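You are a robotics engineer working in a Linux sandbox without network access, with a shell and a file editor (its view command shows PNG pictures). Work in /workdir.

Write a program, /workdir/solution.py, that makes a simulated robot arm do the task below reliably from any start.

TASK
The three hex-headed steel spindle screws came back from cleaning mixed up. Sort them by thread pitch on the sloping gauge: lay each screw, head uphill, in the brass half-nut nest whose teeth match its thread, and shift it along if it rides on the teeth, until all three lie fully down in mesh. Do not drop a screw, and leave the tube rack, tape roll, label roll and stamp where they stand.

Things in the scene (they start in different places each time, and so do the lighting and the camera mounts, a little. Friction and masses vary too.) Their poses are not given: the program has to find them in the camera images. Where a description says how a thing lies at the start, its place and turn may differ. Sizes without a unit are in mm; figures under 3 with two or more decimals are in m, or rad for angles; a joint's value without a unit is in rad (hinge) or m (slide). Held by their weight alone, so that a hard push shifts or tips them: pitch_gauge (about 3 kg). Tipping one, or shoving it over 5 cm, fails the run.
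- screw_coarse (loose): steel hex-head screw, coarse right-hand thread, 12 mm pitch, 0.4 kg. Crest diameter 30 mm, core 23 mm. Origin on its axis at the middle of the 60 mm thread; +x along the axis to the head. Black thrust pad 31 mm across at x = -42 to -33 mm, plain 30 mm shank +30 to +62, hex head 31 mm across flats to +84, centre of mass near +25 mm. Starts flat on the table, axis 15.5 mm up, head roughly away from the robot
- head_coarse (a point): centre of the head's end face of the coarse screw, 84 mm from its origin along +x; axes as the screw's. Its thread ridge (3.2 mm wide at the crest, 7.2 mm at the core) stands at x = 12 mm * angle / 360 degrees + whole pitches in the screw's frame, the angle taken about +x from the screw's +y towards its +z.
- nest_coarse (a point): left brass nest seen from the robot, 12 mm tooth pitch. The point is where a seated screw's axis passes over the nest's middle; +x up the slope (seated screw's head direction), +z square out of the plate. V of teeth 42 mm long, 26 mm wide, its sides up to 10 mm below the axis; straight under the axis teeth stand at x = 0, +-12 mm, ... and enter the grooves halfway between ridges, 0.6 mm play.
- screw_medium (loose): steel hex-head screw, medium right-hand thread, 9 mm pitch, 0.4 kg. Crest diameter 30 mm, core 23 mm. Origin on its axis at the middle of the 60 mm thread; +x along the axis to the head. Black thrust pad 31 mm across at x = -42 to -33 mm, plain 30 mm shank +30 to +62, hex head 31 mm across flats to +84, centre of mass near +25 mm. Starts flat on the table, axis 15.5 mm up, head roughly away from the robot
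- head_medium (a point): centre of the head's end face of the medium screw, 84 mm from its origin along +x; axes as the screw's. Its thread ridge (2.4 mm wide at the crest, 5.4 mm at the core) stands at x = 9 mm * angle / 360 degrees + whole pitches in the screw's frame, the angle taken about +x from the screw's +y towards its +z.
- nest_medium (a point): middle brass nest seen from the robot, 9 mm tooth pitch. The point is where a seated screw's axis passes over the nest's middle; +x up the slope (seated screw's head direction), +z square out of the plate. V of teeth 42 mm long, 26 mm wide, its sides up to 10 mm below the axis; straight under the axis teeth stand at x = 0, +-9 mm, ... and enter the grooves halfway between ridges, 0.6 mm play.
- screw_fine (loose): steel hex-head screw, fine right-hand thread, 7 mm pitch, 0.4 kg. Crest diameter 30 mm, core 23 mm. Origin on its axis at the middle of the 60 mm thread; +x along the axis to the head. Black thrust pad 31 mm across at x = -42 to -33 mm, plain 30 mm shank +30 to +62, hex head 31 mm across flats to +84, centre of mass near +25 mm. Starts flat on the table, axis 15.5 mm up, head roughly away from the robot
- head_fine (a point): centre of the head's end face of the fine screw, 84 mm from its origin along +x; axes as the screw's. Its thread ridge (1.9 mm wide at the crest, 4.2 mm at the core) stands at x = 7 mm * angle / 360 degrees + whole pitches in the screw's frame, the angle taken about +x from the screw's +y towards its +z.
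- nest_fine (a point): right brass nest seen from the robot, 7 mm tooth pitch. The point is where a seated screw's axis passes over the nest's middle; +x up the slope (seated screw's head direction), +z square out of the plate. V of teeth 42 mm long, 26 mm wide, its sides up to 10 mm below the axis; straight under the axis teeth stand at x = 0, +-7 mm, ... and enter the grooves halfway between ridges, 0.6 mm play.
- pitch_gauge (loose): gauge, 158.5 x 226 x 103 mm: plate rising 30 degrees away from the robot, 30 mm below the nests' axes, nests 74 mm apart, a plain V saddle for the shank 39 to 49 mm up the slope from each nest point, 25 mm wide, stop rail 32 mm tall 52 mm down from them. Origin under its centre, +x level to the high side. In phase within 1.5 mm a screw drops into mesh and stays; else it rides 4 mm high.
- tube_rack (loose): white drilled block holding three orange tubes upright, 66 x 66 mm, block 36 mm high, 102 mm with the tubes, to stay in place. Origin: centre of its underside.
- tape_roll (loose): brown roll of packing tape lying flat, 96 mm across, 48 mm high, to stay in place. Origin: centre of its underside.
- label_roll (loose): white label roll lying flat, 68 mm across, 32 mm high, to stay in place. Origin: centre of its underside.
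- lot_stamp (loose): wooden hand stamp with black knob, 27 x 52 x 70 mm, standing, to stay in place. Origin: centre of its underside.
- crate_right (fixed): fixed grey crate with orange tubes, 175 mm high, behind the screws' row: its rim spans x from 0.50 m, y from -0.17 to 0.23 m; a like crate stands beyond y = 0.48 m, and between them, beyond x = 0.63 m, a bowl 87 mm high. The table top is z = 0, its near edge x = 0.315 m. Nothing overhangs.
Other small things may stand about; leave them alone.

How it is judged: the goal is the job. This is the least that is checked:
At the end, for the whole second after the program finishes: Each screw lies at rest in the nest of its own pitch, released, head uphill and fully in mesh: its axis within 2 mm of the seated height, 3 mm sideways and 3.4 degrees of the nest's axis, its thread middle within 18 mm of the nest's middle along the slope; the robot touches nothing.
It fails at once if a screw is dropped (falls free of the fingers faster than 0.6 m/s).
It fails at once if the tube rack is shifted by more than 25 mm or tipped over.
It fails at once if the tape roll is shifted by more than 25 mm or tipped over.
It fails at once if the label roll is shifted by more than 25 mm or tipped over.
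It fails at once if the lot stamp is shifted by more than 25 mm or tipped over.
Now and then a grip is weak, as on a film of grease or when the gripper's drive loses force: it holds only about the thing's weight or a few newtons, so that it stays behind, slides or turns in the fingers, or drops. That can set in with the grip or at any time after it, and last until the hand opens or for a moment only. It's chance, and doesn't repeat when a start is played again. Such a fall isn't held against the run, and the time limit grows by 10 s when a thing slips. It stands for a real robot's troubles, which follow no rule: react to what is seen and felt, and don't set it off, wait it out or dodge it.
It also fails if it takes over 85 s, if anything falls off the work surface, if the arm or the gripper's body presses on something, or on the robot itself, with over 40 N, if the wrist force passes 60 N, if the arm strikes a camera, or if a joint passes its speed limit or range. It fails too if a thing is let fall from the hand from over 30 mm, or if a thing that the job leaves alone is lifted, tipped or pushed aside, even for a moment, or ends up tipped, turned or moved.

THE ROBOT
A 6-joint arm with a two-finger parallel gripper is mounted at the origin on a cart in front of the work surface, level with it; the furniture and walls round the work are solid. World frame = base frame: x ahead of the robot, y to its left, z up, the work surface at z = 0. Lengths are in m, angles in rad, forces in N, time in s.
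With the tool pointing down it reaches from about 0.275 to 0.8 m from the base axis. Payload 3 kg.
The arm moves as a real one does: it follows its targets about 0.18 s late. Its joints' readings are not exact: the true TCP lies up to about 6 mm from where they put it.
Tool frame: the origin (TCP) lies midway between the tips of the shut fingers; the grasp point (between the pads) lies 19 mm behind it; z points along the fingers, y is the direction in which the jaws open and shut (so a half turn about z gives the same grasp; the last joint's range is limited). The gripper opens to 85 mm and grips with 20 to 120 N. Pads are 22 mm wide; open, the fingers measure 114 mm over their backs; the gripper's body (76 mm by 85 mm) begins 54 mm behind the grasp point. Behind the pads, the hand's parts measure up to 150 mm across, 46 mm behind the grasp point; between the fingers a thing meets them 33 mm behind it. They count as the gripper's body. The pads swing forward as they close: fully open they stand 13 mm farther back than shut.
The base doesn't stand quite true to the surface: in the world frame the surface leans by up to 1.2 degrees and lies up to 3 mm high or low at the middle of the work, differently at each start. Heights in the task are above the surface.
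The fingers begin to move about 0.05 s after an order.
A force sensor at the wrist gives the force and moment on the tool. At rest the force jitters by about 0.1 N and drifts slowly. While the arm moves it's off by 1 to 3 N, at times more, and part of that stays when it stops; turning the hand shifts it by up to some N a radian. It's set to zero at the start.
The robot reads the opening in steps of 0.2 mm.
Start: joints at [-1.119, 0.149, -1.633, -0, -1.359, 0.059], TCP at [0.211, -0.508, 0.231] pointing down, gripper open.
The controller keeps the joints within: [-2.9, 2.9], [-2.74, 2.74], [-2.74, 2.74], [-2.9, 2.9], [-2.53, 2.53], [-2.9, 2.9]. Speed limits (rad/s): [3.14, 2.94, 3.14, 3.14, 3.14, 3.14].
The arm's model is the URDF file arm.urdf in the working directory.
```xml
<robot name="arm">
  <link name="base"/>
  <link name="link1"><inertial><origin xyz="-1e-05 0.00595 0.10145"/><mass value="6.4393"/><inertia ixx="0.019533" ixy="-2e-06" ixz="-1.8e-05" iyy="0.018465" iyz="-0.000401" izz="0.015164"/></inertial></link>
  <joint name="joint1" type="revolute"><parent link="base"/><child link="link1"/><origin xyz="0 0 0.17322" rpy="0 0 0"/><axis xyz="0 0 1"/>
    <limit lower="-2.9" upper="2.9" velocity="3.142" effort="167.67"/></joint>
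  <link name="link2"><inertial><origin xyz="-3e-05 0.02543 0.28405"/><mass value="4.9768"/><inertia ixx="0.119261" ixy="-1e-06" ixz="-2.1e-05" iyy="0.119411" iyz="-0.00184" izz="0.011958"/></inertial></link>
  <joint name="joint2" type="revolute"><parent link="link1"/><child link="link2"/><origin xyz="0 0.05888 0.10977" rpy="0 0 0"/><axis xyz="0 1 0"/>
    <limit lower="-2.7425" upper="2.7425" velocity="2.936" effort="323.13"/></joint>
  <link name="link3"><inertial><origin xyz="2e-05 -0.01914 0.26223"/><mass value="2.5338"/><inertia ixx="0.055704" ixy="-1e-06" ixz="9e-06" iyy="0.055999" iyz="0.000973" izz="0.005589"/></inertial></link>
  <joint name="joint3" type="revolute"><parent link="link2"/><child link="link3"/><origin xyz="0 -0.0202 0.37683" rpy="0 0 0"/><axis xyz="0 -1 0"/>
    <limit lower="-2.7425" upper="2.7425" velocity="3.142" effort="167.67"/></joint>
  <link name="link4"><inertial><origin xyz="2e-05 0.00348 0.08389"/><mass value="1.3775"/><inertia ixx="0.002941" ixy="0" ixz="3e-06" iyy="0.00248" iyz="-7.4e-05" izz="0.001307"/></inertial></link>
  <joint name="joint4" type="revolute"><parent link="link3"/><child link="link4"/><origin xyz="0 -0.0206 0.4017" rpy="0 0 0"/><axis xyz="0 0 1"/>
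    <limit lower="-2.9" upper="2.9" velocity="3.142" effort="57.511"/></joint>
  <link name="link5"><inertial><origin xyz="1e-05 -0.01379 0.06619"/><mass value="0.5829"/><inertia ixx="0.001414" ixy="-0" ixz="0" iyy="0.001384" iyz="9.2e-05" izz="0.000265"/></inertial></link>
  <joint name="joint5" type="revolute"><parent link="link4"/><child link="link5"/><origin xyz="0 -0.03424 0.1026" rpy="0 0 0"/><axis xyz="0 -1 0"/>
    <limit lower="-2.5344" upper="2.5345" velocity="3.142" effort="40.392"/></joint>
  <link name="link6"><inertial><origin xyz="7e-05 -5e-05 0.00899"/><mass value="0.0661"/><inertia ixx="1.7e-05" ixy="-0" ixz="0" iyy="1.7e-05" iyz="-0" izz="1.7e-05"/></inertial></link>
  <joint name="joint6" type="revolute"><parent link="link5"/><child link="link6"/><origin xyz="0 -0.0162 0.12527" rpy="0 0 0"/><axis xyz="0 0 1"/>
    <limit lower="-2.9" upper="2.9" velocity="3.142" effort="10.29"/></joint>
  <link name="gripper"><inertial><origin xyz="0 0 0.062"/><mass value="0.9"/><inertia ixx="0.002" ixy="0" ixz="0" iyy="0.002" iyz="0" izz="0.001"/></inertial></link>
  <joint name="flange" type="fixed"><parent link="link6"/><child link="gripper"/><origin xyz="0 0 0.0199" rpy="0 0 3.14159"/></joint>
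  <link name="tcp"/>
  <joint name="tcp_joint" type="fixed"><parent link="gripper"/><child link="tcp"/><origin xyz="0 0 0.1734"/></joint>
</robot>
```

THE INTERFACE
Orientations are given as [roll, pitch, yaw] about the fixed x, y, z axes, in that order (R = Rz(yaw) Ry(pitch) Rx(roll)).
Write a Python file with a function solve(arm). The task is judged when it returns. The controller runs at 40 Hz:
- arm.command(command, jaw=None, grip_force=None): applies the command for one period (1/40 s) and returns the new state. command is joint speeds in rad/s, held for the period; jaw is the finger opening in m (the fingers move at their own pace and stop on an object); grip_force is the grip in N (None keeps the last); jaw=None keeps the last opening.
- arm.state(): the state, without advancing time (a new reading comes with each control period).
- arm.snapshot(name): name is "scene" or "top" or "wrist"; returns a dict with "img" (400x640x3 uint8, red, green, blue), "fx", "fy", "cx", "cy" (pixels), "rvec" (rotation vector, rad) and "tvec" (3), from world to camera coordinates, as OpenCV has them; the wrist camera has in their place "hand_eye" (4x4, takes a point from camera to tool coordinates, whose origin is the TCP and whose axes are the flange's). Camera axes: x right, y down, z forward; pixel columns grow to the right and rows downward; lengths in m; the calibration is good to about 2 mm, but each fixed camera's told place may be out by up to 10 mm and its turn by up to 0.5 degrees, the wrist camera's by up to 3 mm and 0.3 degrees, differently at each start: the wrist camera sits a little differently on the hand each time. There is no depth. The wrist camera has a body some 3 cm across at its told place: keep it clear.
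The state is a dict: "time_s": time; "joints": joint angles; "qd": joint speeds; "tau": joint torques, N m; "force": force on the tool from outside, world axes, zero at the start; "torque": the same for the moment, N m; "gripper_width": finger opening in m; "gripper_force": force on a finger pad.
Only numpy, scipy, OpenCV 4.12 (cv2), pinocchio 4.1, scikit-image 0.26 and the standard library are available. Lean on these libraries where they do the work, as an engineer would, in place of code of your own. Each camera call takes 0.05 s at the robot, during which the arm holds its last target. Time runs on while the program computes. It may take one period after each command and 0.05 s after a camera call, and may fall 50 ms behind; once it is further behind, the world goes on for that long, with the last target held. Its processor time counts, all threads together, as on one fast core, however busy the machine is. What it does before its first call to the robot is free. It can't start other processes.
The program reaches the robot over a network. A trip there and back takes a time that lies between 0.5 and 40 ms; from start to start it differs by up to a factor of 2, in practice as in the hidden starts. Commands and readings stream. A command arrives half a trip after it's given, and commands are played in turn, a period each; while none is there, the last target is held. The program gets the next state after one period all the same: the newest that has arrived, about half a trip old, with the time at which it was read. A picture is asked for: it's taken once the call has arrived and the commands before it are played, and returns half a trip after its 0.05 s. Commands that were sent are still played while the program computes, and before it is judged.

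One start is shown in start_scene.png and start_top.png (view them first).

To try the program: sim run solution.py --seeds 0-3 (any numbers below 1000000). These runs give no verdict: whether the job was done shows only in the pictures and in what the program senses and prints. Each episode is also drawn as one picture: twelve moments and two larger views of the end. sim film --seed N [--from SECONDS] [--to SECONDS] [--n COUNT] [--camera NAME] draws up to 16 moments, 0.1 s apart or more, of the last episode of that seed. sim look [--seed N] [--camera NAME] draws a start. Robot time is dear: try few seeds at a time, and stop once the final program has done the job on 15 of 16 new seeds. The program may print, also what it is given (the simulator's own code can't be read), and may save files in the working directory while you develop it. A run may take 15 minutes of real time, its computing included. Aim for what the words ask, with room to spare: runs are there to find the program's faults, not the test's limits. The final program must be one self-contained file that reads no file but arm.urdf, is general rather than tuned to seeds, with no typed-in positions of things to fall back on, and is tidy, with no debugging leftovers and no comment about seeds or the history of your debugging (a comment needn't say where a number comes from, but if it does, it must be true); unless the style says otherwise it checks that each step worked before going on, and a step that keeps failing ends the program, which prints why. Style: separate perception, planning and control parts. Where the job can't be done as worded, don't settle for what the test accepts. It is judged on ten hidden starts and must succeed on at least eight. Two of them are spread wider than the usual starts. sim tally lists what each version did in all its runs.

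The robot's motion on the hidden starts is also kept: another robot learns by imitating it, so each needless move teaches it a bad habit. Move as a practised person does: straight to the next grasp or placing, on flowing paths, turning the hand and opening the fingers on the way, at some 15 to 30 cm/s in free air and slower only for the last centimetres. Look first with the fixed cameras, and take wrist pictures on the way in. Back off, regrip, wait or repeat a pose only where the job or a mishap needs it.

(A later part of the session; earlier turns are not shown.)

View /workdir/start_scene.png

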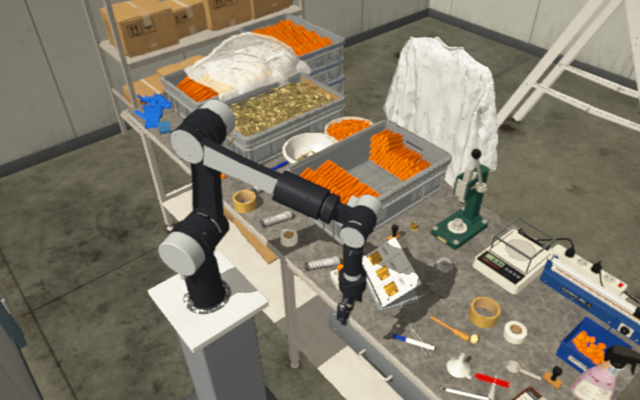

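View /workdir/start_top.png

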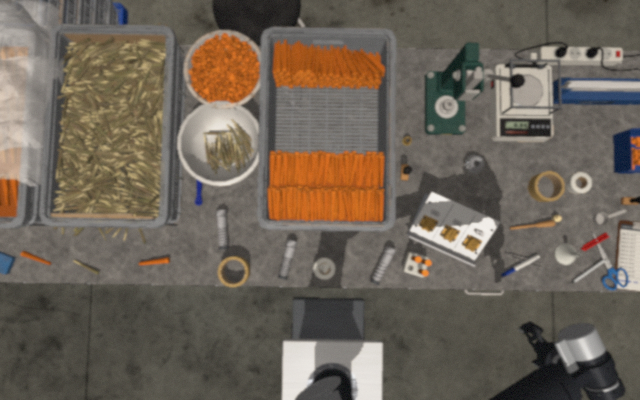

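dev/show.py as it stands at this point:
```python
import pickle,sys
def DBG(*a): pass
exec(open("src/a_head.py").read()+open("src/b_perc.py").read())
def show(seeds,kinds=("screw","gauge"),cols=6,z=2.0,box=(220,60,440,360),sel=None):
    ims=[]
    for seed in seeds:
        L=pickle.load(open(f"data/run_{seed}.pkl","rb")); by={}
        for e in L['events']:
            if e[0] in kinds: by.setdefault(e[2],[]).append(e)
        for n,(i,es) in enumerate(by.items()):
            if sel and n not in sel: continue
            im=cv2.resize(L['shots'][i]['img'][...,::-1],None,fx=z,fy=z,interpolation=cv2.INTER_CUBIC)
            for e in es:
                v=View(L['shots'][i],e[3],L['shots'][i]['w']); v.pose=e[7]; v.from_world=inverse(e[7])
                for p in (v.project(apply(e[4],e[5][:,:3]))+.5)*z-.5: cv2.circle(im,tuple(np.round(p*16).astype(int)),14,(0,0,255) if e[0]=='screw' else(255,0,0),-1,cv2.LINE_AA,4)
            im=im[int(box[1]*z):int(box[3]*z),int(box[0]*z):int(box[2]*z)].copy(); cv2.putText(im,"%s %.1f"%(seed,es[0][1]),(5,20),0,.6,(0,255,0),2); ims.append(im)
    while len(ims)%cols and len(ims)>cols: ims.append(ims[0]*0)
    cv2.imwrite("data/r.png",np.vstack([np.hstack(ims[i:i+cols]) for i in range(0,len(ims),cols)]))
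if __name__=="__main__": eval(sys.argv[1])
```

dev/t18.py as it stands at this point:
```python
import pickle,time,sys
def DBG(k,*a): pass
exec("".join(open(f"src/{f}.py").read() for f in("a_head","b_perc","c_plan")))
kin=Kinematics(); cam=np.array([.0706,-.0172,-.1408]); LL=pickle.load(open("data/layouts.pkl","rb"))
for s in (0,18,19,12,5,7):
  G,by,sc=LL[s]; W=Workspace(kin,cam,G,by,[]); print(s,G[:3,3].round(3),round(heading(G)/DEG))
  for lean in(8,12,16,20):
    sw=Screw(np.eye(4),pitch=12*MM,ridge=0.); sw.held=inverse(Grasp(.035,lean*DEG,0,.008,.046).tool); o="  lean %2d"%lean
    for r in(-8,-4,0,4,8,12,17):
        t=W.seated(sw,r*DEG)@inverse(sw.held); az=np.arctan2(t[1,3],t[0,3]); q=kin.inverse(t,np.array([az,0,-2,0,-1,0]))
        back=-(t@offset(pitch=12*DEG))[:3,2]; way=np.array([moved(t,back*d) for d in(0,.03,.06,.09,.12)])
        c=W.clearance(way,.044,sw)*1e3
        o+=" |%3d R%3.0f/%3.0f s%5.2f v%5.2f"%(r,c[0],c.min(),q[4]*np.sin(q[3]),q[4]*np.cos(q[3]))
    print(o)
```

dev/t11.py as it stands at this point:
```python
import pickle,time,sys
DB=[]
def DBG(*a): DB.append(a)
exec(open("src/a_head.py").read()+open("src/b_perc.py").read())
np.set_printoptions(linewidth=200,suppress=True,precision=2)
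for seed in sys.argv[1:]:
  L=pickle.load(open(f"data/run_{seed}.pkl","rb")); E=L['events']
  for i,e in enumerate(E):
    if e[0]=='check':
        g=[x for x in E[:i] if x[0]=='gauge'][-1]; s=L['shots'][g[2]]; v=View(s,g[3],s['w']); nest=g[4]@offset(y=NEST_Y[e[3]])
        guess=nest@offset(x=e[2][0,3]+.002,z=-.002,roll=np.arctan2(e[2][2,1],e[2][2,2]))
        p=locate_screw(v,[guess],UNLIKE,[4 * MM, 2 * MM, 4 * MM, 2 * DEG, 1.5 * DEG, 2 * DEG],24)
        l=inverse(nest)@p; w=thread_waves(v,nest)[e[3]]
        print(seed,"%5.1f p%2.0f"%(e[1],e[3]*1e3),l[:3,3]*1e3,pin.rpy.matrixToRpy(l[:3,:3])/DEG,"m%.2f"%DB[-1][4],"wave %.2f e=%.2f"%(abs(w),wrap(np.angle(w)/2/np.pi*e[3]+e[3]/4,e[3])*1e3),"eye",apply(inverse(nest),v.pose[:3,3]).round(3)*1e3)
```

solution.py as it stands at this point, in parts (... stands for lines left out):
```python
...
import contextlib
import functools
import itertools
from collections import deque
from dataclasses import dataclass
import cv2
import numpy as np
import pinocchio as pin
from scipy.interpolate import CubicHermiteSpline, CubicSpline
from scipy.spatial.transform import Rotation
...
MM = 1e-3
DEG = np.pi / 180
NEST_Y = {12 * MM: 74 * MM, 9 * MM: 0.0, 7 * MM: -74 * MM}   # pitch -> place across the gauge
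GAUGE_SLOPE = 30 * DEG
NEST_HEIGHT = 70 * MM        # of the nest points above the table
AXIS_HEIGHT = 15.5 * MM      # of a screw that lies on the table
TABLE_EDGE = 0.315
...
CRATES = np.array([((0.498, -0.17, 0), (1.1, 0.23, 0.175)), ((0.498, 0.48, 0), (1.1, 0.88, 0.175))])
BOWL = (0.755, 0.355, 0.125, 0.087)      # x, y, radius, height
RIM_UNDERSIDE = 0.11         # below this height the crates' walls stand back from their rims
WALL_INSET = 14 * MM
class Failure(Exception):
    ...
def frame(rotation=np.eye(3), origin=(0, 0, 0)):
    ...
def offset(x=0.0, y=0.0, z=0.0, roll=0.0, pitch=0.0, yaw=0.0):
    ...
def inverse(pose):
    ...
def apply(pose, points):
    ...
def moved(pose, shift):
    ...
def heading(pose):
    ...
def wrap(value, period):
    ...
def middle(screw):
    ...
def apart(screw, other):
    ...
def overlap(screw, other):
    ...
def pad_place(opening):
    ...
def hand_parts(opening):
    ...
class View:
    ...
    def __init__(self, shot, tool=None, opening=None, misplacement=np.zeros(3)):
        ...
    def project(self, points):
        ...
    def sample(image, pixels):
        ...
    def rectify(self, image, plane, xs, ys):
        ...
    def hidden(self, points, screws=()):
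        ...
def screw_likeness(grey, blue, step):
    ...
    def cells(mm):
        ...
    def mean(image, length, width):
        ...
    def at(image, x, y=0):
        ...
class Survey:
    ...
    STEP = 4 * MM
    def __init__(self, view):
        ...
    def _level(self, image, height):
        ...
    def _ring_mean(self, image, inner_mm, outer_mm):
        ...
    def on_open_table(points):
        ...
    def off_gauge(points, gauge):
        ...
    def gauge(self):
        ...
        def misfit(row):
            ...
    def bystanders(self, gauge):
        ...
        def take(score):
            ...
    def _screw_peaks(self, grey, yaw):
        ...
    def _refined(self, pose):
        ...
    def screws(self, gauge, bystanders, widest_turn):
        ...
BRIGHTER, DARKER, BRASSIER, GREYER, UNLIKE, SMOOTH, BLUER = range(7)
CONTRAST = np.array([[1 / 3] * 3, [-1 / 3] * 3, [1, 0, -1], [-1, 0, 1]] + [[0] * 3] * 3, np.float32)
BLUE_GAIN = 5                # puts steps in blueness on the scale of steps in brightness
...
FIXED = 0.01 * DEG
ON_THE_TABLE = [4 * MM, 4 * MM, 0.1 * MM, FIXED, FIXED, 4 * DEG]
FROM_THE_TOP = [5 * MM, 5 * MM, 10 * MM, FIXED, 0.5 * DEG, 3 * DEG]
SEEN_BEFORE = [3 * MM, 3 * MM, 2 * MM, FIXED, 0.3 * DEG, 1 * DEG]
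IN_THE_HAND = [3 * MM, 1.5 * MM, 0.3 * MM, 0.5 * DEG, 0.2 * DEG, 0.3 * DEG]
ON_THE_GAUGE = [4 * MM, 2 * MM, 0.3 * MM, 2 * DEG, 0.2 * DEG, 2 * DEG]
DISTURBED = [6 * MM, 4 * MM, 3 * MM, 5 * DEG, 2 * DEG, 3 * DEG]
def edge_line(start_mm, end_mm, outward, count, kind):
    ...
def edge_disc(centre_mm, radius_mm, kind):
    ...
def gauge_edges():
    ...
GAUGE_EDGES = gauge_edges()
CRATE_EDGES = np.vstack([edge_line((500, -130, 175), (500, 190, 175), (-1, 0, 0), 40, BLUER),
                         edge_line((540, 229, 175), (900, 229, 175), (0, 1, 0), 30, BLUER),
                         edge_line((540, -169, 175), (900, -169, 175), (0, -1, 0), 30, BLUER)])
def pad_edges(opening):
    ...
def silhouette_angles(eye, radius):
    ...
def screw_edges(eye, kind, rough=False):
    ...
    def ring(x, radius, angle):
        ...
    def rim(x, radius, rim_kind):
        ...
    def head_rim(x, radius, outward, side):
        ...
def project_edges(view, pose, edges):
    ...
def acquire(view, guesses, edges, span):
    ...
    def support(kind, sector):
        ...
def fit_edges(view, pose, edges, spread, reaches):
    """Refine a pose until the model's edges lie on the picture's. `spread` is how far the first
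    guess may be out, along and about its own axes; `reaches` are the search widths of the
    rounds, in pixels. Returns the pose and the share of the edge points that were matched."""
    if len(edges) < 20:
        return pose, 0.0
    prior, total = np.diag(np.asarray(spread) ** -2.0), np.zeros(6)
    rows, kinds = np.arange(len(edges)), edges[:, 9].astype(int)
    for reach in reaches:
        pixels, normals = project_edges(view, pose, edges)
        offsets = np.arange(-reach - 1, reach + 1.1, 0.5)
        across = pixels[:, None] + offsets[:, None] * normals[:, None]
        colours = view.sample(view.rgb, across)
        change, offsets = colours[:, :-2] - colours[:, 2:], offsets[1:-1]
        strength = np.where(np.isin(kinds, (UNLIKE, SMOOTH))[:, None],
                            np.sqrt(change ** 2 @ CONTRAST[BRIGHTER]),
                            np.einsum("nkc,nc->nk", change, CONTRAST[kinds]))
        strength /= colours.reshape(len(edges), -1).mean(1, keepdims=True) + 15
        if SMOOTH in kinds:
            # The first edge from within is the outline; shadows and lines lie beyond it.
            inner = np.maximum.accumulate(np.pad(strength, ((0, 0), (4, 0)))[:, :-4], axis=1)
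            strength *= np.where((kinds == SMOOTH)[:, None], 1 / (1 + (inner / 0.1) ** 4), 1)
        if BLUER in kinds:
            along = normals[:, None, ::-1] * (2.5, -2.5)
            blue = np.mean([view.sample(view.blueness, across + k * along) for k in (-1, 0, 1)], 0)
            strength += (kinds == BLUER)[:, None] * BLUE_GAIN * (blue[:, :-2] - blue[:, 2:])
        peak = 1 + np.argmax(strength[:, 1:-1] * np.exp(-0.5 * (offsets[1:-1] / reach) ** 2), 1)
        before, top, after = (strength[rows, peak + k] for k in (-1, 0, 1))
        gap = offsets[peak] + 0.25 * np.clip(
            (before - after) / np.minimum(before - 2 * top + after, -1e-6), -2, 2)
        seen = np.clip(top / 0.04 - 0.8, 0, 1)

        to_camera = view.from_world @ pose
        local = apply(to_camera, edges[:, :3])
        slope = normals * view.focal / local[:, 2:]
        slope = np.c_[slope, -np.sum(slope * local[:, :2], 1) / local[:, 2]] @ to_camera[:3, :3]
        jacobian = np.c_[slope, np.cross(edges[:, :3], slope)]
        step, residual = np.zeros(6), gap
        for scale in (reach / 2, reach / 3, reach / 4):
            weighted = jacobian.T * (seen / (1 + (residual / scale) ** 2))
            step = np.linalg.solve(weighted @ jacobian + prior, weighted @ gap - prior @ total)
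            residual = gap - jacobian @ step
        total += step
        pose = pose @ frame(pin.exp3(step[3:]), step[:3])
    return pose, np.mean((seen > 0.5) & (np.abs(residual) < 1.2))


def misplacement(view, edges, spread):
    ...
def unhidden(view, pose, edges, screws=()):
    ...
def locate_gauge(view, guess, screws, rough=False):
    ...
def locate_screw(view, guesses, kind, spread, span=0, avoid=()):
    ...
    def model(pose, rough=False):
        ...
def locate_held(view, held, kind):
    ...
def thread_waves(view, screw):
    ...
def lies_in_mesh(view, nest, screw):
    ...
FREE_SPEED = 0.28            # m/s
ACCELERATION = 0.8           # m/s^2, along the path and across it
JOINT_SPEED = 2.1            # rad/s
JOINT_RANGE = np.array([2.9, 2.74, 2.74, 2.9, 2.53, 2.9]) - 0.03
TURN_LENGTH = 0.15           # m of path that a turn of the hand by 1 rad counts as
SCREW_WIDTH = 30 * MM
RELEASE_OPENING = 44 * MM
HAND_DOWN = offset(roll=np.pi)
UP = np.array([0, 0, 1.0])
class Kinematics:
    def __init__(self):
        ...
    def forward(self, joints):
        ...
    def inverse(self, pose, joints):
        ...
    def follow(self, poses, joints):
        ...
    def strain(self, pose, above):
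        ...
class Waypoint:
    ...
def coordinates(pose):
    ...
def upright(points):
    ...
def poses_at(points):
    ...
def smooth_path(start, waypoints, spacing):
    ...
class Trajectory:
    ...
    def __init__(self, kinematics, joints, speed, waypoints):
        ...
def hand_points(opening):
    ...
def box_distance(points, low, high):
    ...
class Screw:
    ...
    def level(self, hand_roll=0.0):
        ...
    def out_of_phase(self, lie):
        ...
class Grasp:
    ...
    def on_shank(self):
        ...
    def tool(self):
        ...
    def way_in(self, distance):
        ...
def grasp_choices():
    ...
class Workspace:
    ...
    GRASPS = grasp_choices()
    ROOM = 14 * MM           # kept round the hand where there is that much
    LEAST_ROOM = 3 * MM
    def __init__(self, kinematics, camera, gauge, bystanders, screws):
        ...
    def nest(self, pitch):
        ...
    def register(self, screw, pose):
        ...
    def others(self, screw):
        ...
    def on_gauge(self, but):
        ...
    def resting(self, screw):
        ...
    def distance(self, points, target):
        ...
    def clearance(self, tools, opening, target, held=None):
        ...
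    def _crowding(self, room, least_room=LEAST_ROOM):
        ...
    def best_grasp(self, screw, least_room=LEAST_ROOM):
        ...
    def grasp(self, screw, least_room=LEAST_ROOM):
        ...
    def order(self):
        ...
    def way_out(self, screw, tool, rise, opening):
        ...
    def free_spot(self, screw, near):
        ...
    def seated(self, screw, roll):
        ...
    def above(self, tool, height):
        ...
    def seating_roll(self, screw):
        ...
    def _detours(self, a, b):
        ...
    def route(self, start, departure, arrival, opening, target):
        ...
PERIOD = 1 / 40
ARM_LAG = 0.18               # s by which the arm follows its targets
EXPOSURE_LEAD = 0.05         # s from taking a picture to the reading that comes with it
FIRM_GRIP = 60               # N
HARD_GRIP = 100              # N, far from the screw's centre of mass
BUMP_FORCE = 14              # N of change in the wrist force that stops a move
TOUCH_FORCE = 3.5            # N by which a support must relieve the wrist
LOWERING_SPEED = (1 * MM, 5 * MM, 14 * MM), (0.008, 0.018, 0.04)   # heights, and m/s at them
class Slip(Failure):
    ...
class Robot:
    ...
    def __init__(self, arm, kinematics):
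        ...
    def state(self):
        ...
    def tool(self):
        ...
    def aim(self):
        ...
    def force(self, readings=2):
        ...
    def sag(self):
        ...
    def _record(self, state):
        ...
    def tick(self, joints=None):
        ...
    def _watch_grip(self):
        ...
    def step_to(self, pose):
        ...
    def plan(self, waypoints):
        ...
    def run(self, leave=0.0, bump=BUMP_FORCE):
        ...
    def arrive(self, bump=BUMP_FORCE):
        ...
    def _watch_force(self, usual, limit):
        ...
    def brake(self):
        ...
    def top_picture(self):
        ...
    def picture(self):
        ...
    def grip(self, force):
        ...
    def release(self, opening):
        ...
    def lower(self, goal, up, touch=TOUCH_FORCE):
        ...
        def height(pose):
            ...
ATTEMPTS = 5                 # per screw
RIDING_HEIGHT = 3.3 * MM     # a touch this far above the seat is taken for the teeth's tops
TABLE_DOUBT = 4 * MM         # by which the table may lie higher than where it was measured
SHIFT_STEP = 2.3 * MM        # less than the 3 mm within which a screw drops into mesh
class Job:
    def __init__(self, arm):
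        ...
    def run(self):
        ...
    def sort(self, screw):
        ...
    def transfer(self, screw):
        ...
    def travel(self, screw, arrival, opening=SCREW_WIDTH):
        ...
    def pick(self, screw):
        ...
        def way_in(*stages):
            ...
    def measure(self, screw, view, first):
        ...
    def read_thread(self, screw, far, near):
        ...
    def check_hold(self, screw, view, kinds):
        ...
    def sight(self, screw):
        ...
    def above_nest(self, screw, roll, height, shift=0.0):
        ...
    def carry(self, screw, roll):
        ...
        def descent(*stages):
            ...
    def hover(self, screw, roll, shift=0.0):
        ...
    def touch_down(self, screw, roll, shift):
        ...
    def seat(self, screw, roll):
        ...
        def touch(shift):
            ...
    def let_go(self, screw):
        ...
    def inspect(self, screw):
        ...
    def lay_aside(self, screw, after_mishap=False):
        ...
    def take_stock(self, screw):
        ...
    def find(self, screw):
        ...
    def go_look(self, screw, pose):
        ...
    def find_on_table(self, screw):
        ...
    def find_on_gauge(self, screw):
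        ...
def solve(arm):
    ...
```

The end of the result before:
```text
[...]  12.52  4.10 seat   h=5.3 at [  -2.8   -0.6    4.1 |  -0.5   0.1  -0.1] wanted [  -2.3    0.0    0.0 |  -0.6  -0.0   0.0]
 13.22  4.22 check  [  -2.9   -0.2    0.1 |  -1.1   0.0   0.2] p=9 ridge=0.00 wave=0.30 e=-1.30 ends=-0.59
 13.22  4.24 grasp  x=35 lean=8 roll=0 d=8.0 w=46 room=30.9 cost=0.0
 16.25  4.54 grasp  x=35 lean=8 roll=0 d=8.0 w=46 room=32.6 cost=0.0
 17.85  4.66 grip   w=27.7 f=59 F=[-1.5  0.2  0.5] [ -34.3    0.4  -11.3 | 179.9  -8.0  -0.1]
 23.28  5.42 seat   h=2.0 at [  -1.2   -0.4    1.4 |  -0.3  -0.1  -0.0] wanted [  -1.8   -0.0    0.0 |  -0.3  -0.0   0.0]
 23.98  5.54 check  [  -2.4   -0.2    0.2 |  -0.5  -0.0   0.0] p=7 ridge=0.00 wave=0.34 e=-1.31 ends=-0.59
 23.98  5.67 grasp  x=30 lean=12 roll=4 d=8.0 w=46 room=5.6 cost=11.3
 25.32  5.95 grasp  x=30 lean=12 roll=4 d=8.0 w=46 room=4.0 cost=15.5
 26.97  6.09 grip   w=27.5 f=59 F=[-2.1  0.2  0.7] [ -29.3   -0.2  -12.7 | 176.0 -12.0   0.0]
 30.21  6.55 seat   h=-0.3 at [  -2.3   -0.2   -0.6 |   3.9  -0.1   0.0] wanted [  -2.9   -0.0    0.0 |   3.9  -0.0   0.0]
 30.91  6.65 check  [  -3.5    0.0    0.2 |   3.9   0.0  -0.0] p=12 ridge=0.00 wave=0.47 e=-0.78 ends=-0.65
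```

```bash
cd /workdir; grep -E "calib|screw|gauge|held|grip|lower" data/run_31.txt | sed -n 1,34p | cut -c1-150; python dev/show.py "show([31],z=2.2,box=(210,40,470,350),cols=4,sel=[0,1,2,3,4,8,9,10])"
```

View /workdir/data/r.png

```text
  0.00  1.75 calib  [2.77367218 2.04881791 0.81307969] 1.000
  0.00  1.82 calib  [9.24056826e+00 1.56584108e-01 5.01493322e-03] 0.930
  3.07  2.78 screw  [ 409.9   81.3    9.0 |  -0.0   0.0  39.6] n=77 m=1.00
  3.48  2.85 screw  [ 409.9   81.6    9.1 |  -0.0   0.0  39.6] n=77 m=0.97
  4.72  2.91 grip   w=27.7 f=59 F=[-2.9 -0.7  1.1] [ -34.5   -0.4  -11.2 | -180.0  -8.0   0.0]
  5.19  3.24 screw  [ 407.6   82.4   31.4 |   0.4   0.3  39.3] n=41 m=0.61
  5.19  3.27 screw  [ 408.2   81.5   31.3 |   3.8   1.4  40.4] n=41 m=0.61
  5.19  3.28 screw  [ 407.9   81.0   34.9 |   3.3   5.5  40.5] n=40 m=0.70
  5.19  3.29 screw  [ 407.8   80.7   39.1 |   1.8  10.6  40.6] n=40 m=0.62
  5.19  3.29 held   [ -34.4    0.3  -11.2 | -180.0  -8.0  -0.0]
  7.53  3.46 screw  [ 495.5 -331.9  156.8 |   0.4 -27.9 -23.2] n=58 m=0.67
  7.53  3.49 screw  [ 492.5 -329.8  163.5 |   0.0 -25.0 -23.3] n=57 m=0.91
  7.53  3.49 held   [ -33.9   -0.1  -19.0 | 179.5 -10.9   0.2]
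  7.53  3.55 gauge  [ 528.1 -365.9   72.2 |   1.5 -30.3 -27.7] n=233 m=0.97
  8.19  3.64 screw  [ 522.5 -356.2   98.5 |   1.1 -30.5 -27.1] n=55 m=0.87
  8.19  3.64 held   [ -34.0   -0.1  -19.0 | 179.5 -10.9   0.2]
  8.19  3.64 gauge  [ 527.9 -364.1   72.7 |   1.3 -30.3 -27.5] n=166 m=0.96
  8.80  3.69 lower  5.280 -0.322 7.472
  9.38  3.76 screw  [ 521.3 -361.4   86.2 |   0.8 -30.6 -27.7] n=55 m=0.87
  9.38  3.76 held   [ -34.0   -0.1  -19.0 | 179.5 -10.9   0.2]
  9.38  3.76 gauge  [ 529.8 -365.3   72.8 |   1.3 -30.3 -27.5] n=173 m=0.97
 10.12  3.82 lower  5.158 -0.543 8.326
 10.72  3.90 screw  [ 521.1 -360.9   85.2 |   0.8 -30.5 -27.5] n=55 m=0.89
 10.72  3.90 held   [ -34.0   -0.1  -19.0 | 179.4 -10.9   0.2]
 10.72  3.90 gauge  [ 531.1 -366.2   72.8 |   1.3 -30.3 -27.4] n=182 m=0.95
 11.28  3.94 lower  9.478 -0.205 15.891
 11.80  4.04 screw  [ 523.0 -363.4   86.1 |   0.8 -30.5 -27.6] n=55 m=0.91
 11.80  4.04 held   [ -33.9   -0.2  -19.0 | 179.4 -10.9   0.2]
 11.80  4.04 gauge  [ 531.5 -366.4   72.9 |   1.3 -30.3 -27.4] n=181 m=0.96
 12.52  4.10 lower  5.343 -0.497 10.358
 13.22  4.18 gauge  [ 531.2 -366.7   72.7 |   1.4 -30.3 -27.3] n=200 m=0.99
 13.22  4.22 screw  [ 528.9 -365.7   71.3 |   0.2 -30.3 -27.2] n=70 m=0.83
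 16.25  4.53 screw  [ 479.5  379.9   11.4 |  -0.0   0.0 -15.1] n=69 m=1.00
 16.62  4.60 screw  [ 479.1  379.0   13.5 |  -0.0  -0.0 -15.0] n=77 m=0.99
```

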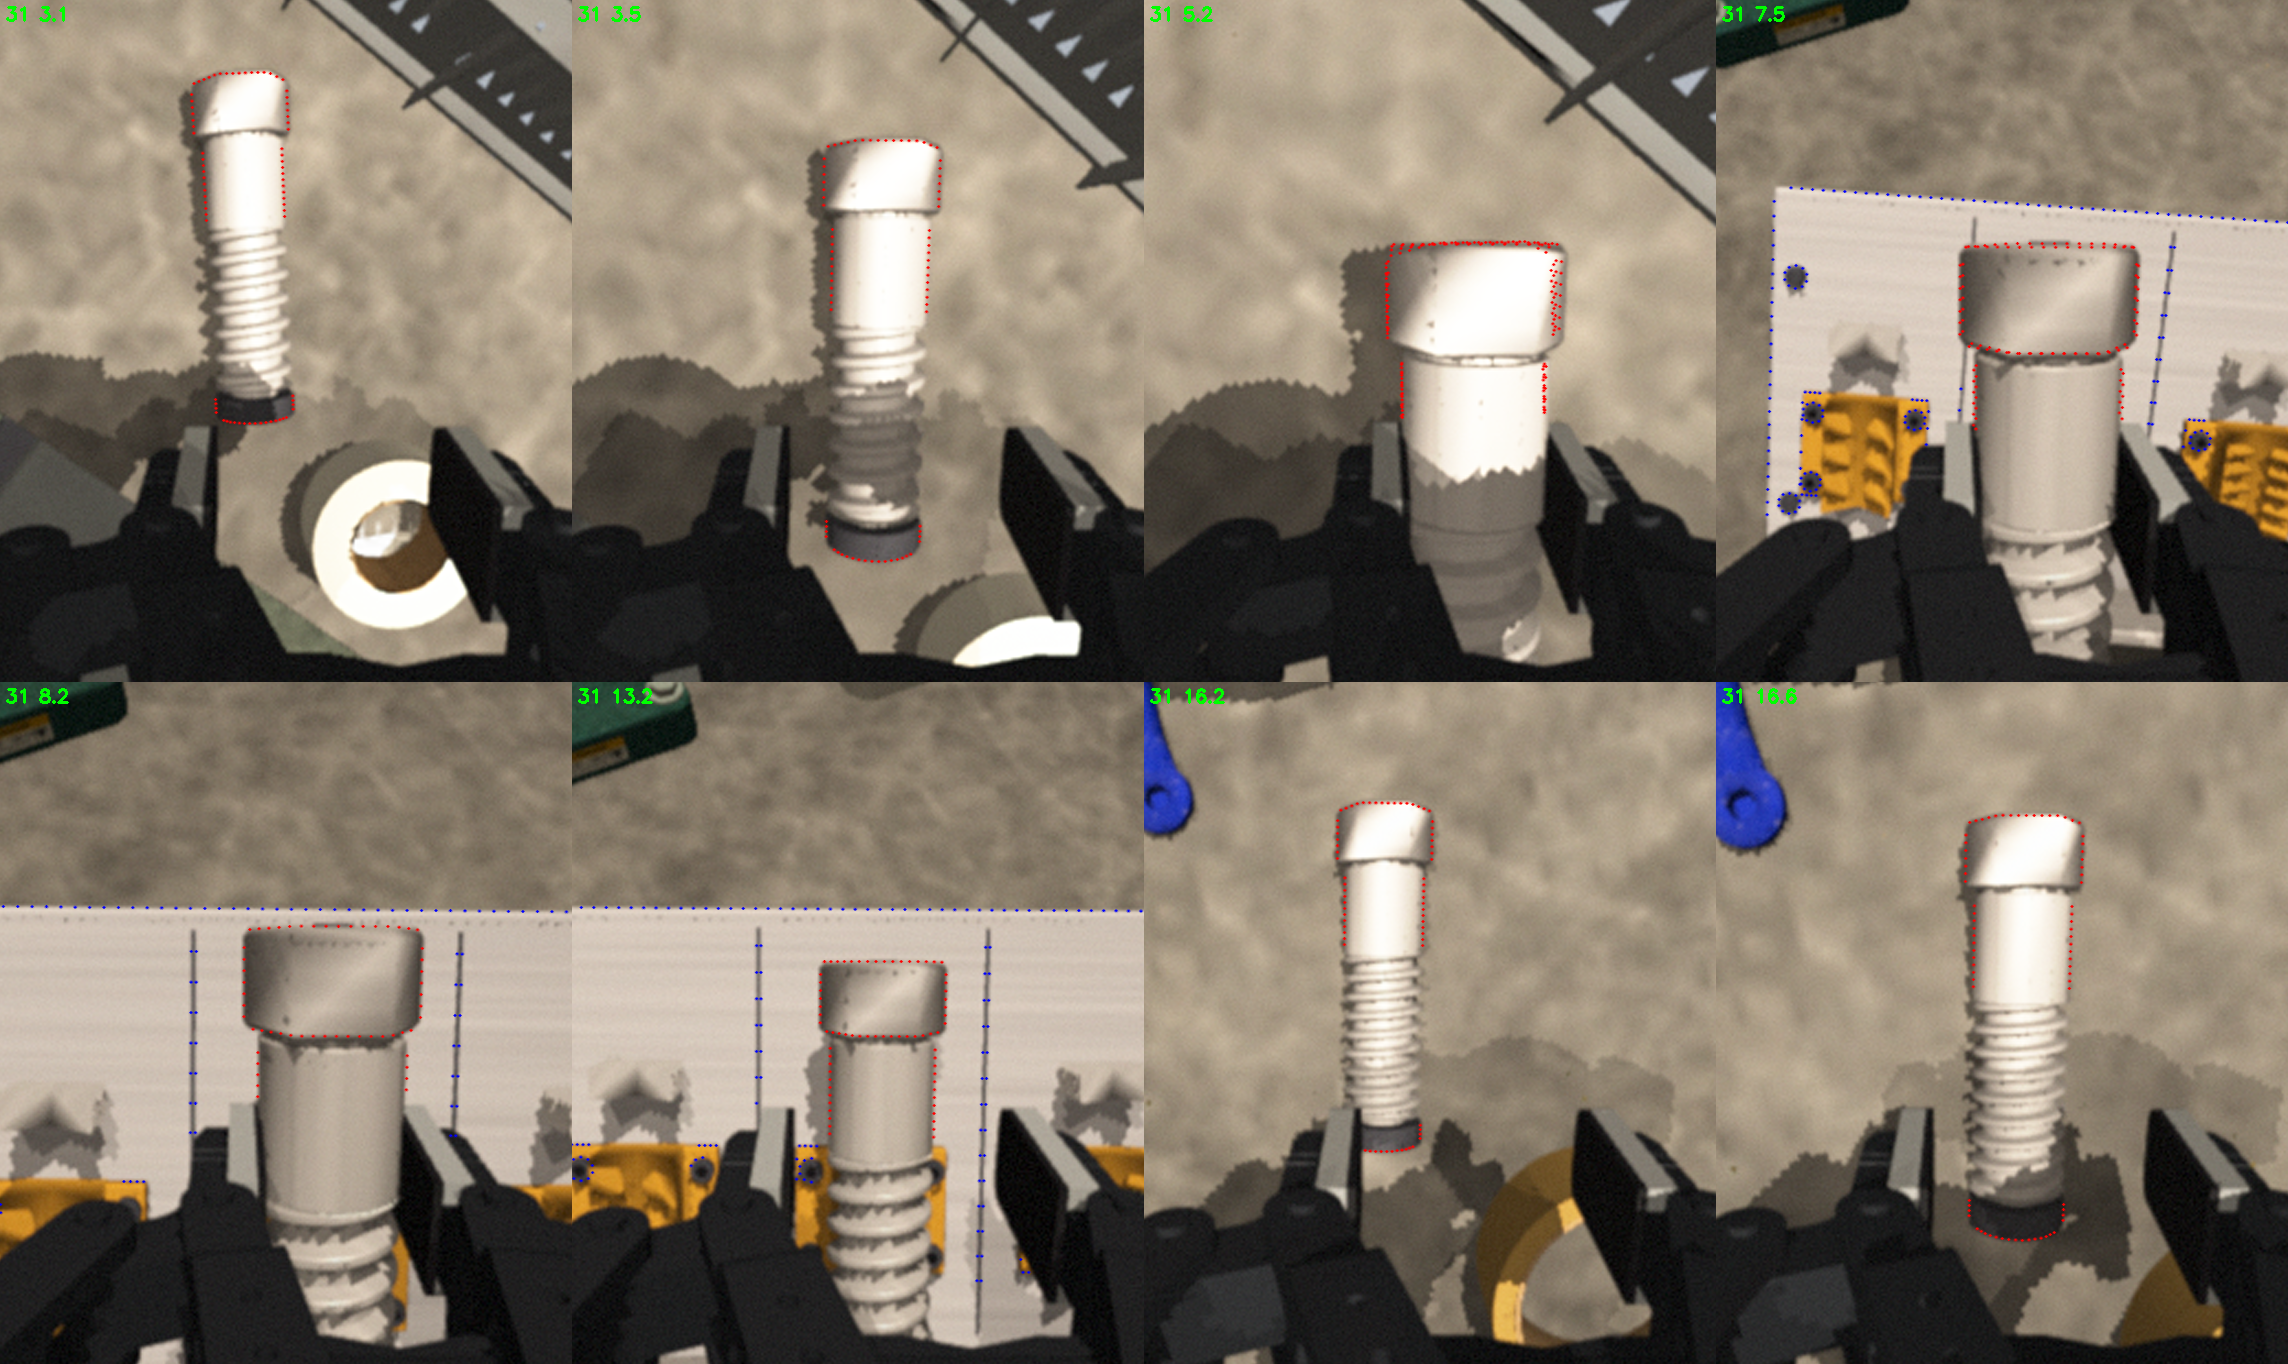

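```bash
cd /workdir; cat > dev/t19.py <<'E'
import pickle,time,sys,glob
def DBG(*a): pass
src="".join(open(f"src/{f}.py").read() for f in("a_head","b_perc"))
exec(src.replace("np.abs(residual) < 1.2","np.abs(residual) < TOL"))
np.set_printoptions(linewidth=200,suppress=True,precision=2,floatmode='fixed')
V=[]
for seed in (0,10,21,31,14,34,12,2,5):
  L=pickle.load(open(f"data/run_{seed}.pkl","rb")); seen=set(); held=None
  for e in L['events']:
    if e[0]=='screw' and len(e)>7 and L['shots'][e[2]]['w']<.035 and e[2] not in seen:
        seen.add(e[2]); s=L['shots'][e[2]]; v=View(s,e[3],s['w']); v.pose=e[7]; v.from_world=inverse(e[7])
        if (seed,round(e[1])) in((12,21),) or seed==31 and 8<e[1]<13: continue
        V.append((v,e[4]))
print(len(V))
for TOL in(1.2,1.7):
  for turn in(0,-8,-15,-30):
    M=[]
    for v,p in V:
        pads=v.tool@offset(z=-6*MM); g=pads@offset(pitch=turn*DEG)@inverse(pads)@p
        M.append([locate_screw(v,[g],k,IN_THE_HAND,16)[1] for k in(UNLIKE,BLUER)])
    M=np.array(M); print(TOL,turn,"unlike",np.percentile(M[:,0],[0,10,50,90,100]),"best",np.percentile(M.max(1),[0,10,50,90,100]))
E
python dev/t19.py
```

```text
62
1.2 0 unlike [0.44 0.57 0.86 0.96 0.98] best [0.61 0.83 0.92 1.00 1.00]
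1.2 -8 unlike [0.43 0.50 0.59 0.72 0.84] best [0.43 0.50 0.60 0.76 0.84]
1.2 -15 unlike [0.30 0.35 0.50 0.57 0.68] best [0.33 0.43 0.55 0.60 0.68]
1.2 -30 unlike [0.27 0.33 0.40 0.48 0.54] best [0.27 0.37 0.45 0.54 0.62]
1.7 0 unlike [0.46 0.72 0.94 1.00 1.00] best [0.72 0.89 0.98 1.00 1.00]
1.7 -8 unlike [0.50 0.60 0.73 0.84 0.93] best [0.50 0.61 0.75 0.86 0.97]
1.7 -15 unlike [0.39 0.48 0.58 0.68 0.72] best [0.44 0.52 0.61 0.70 0.72]
1.7 -30 unlike [0.33 0.40 0.49 0.58 0.65] best [0.36 0.43 0.52 0.59 0.68]
```

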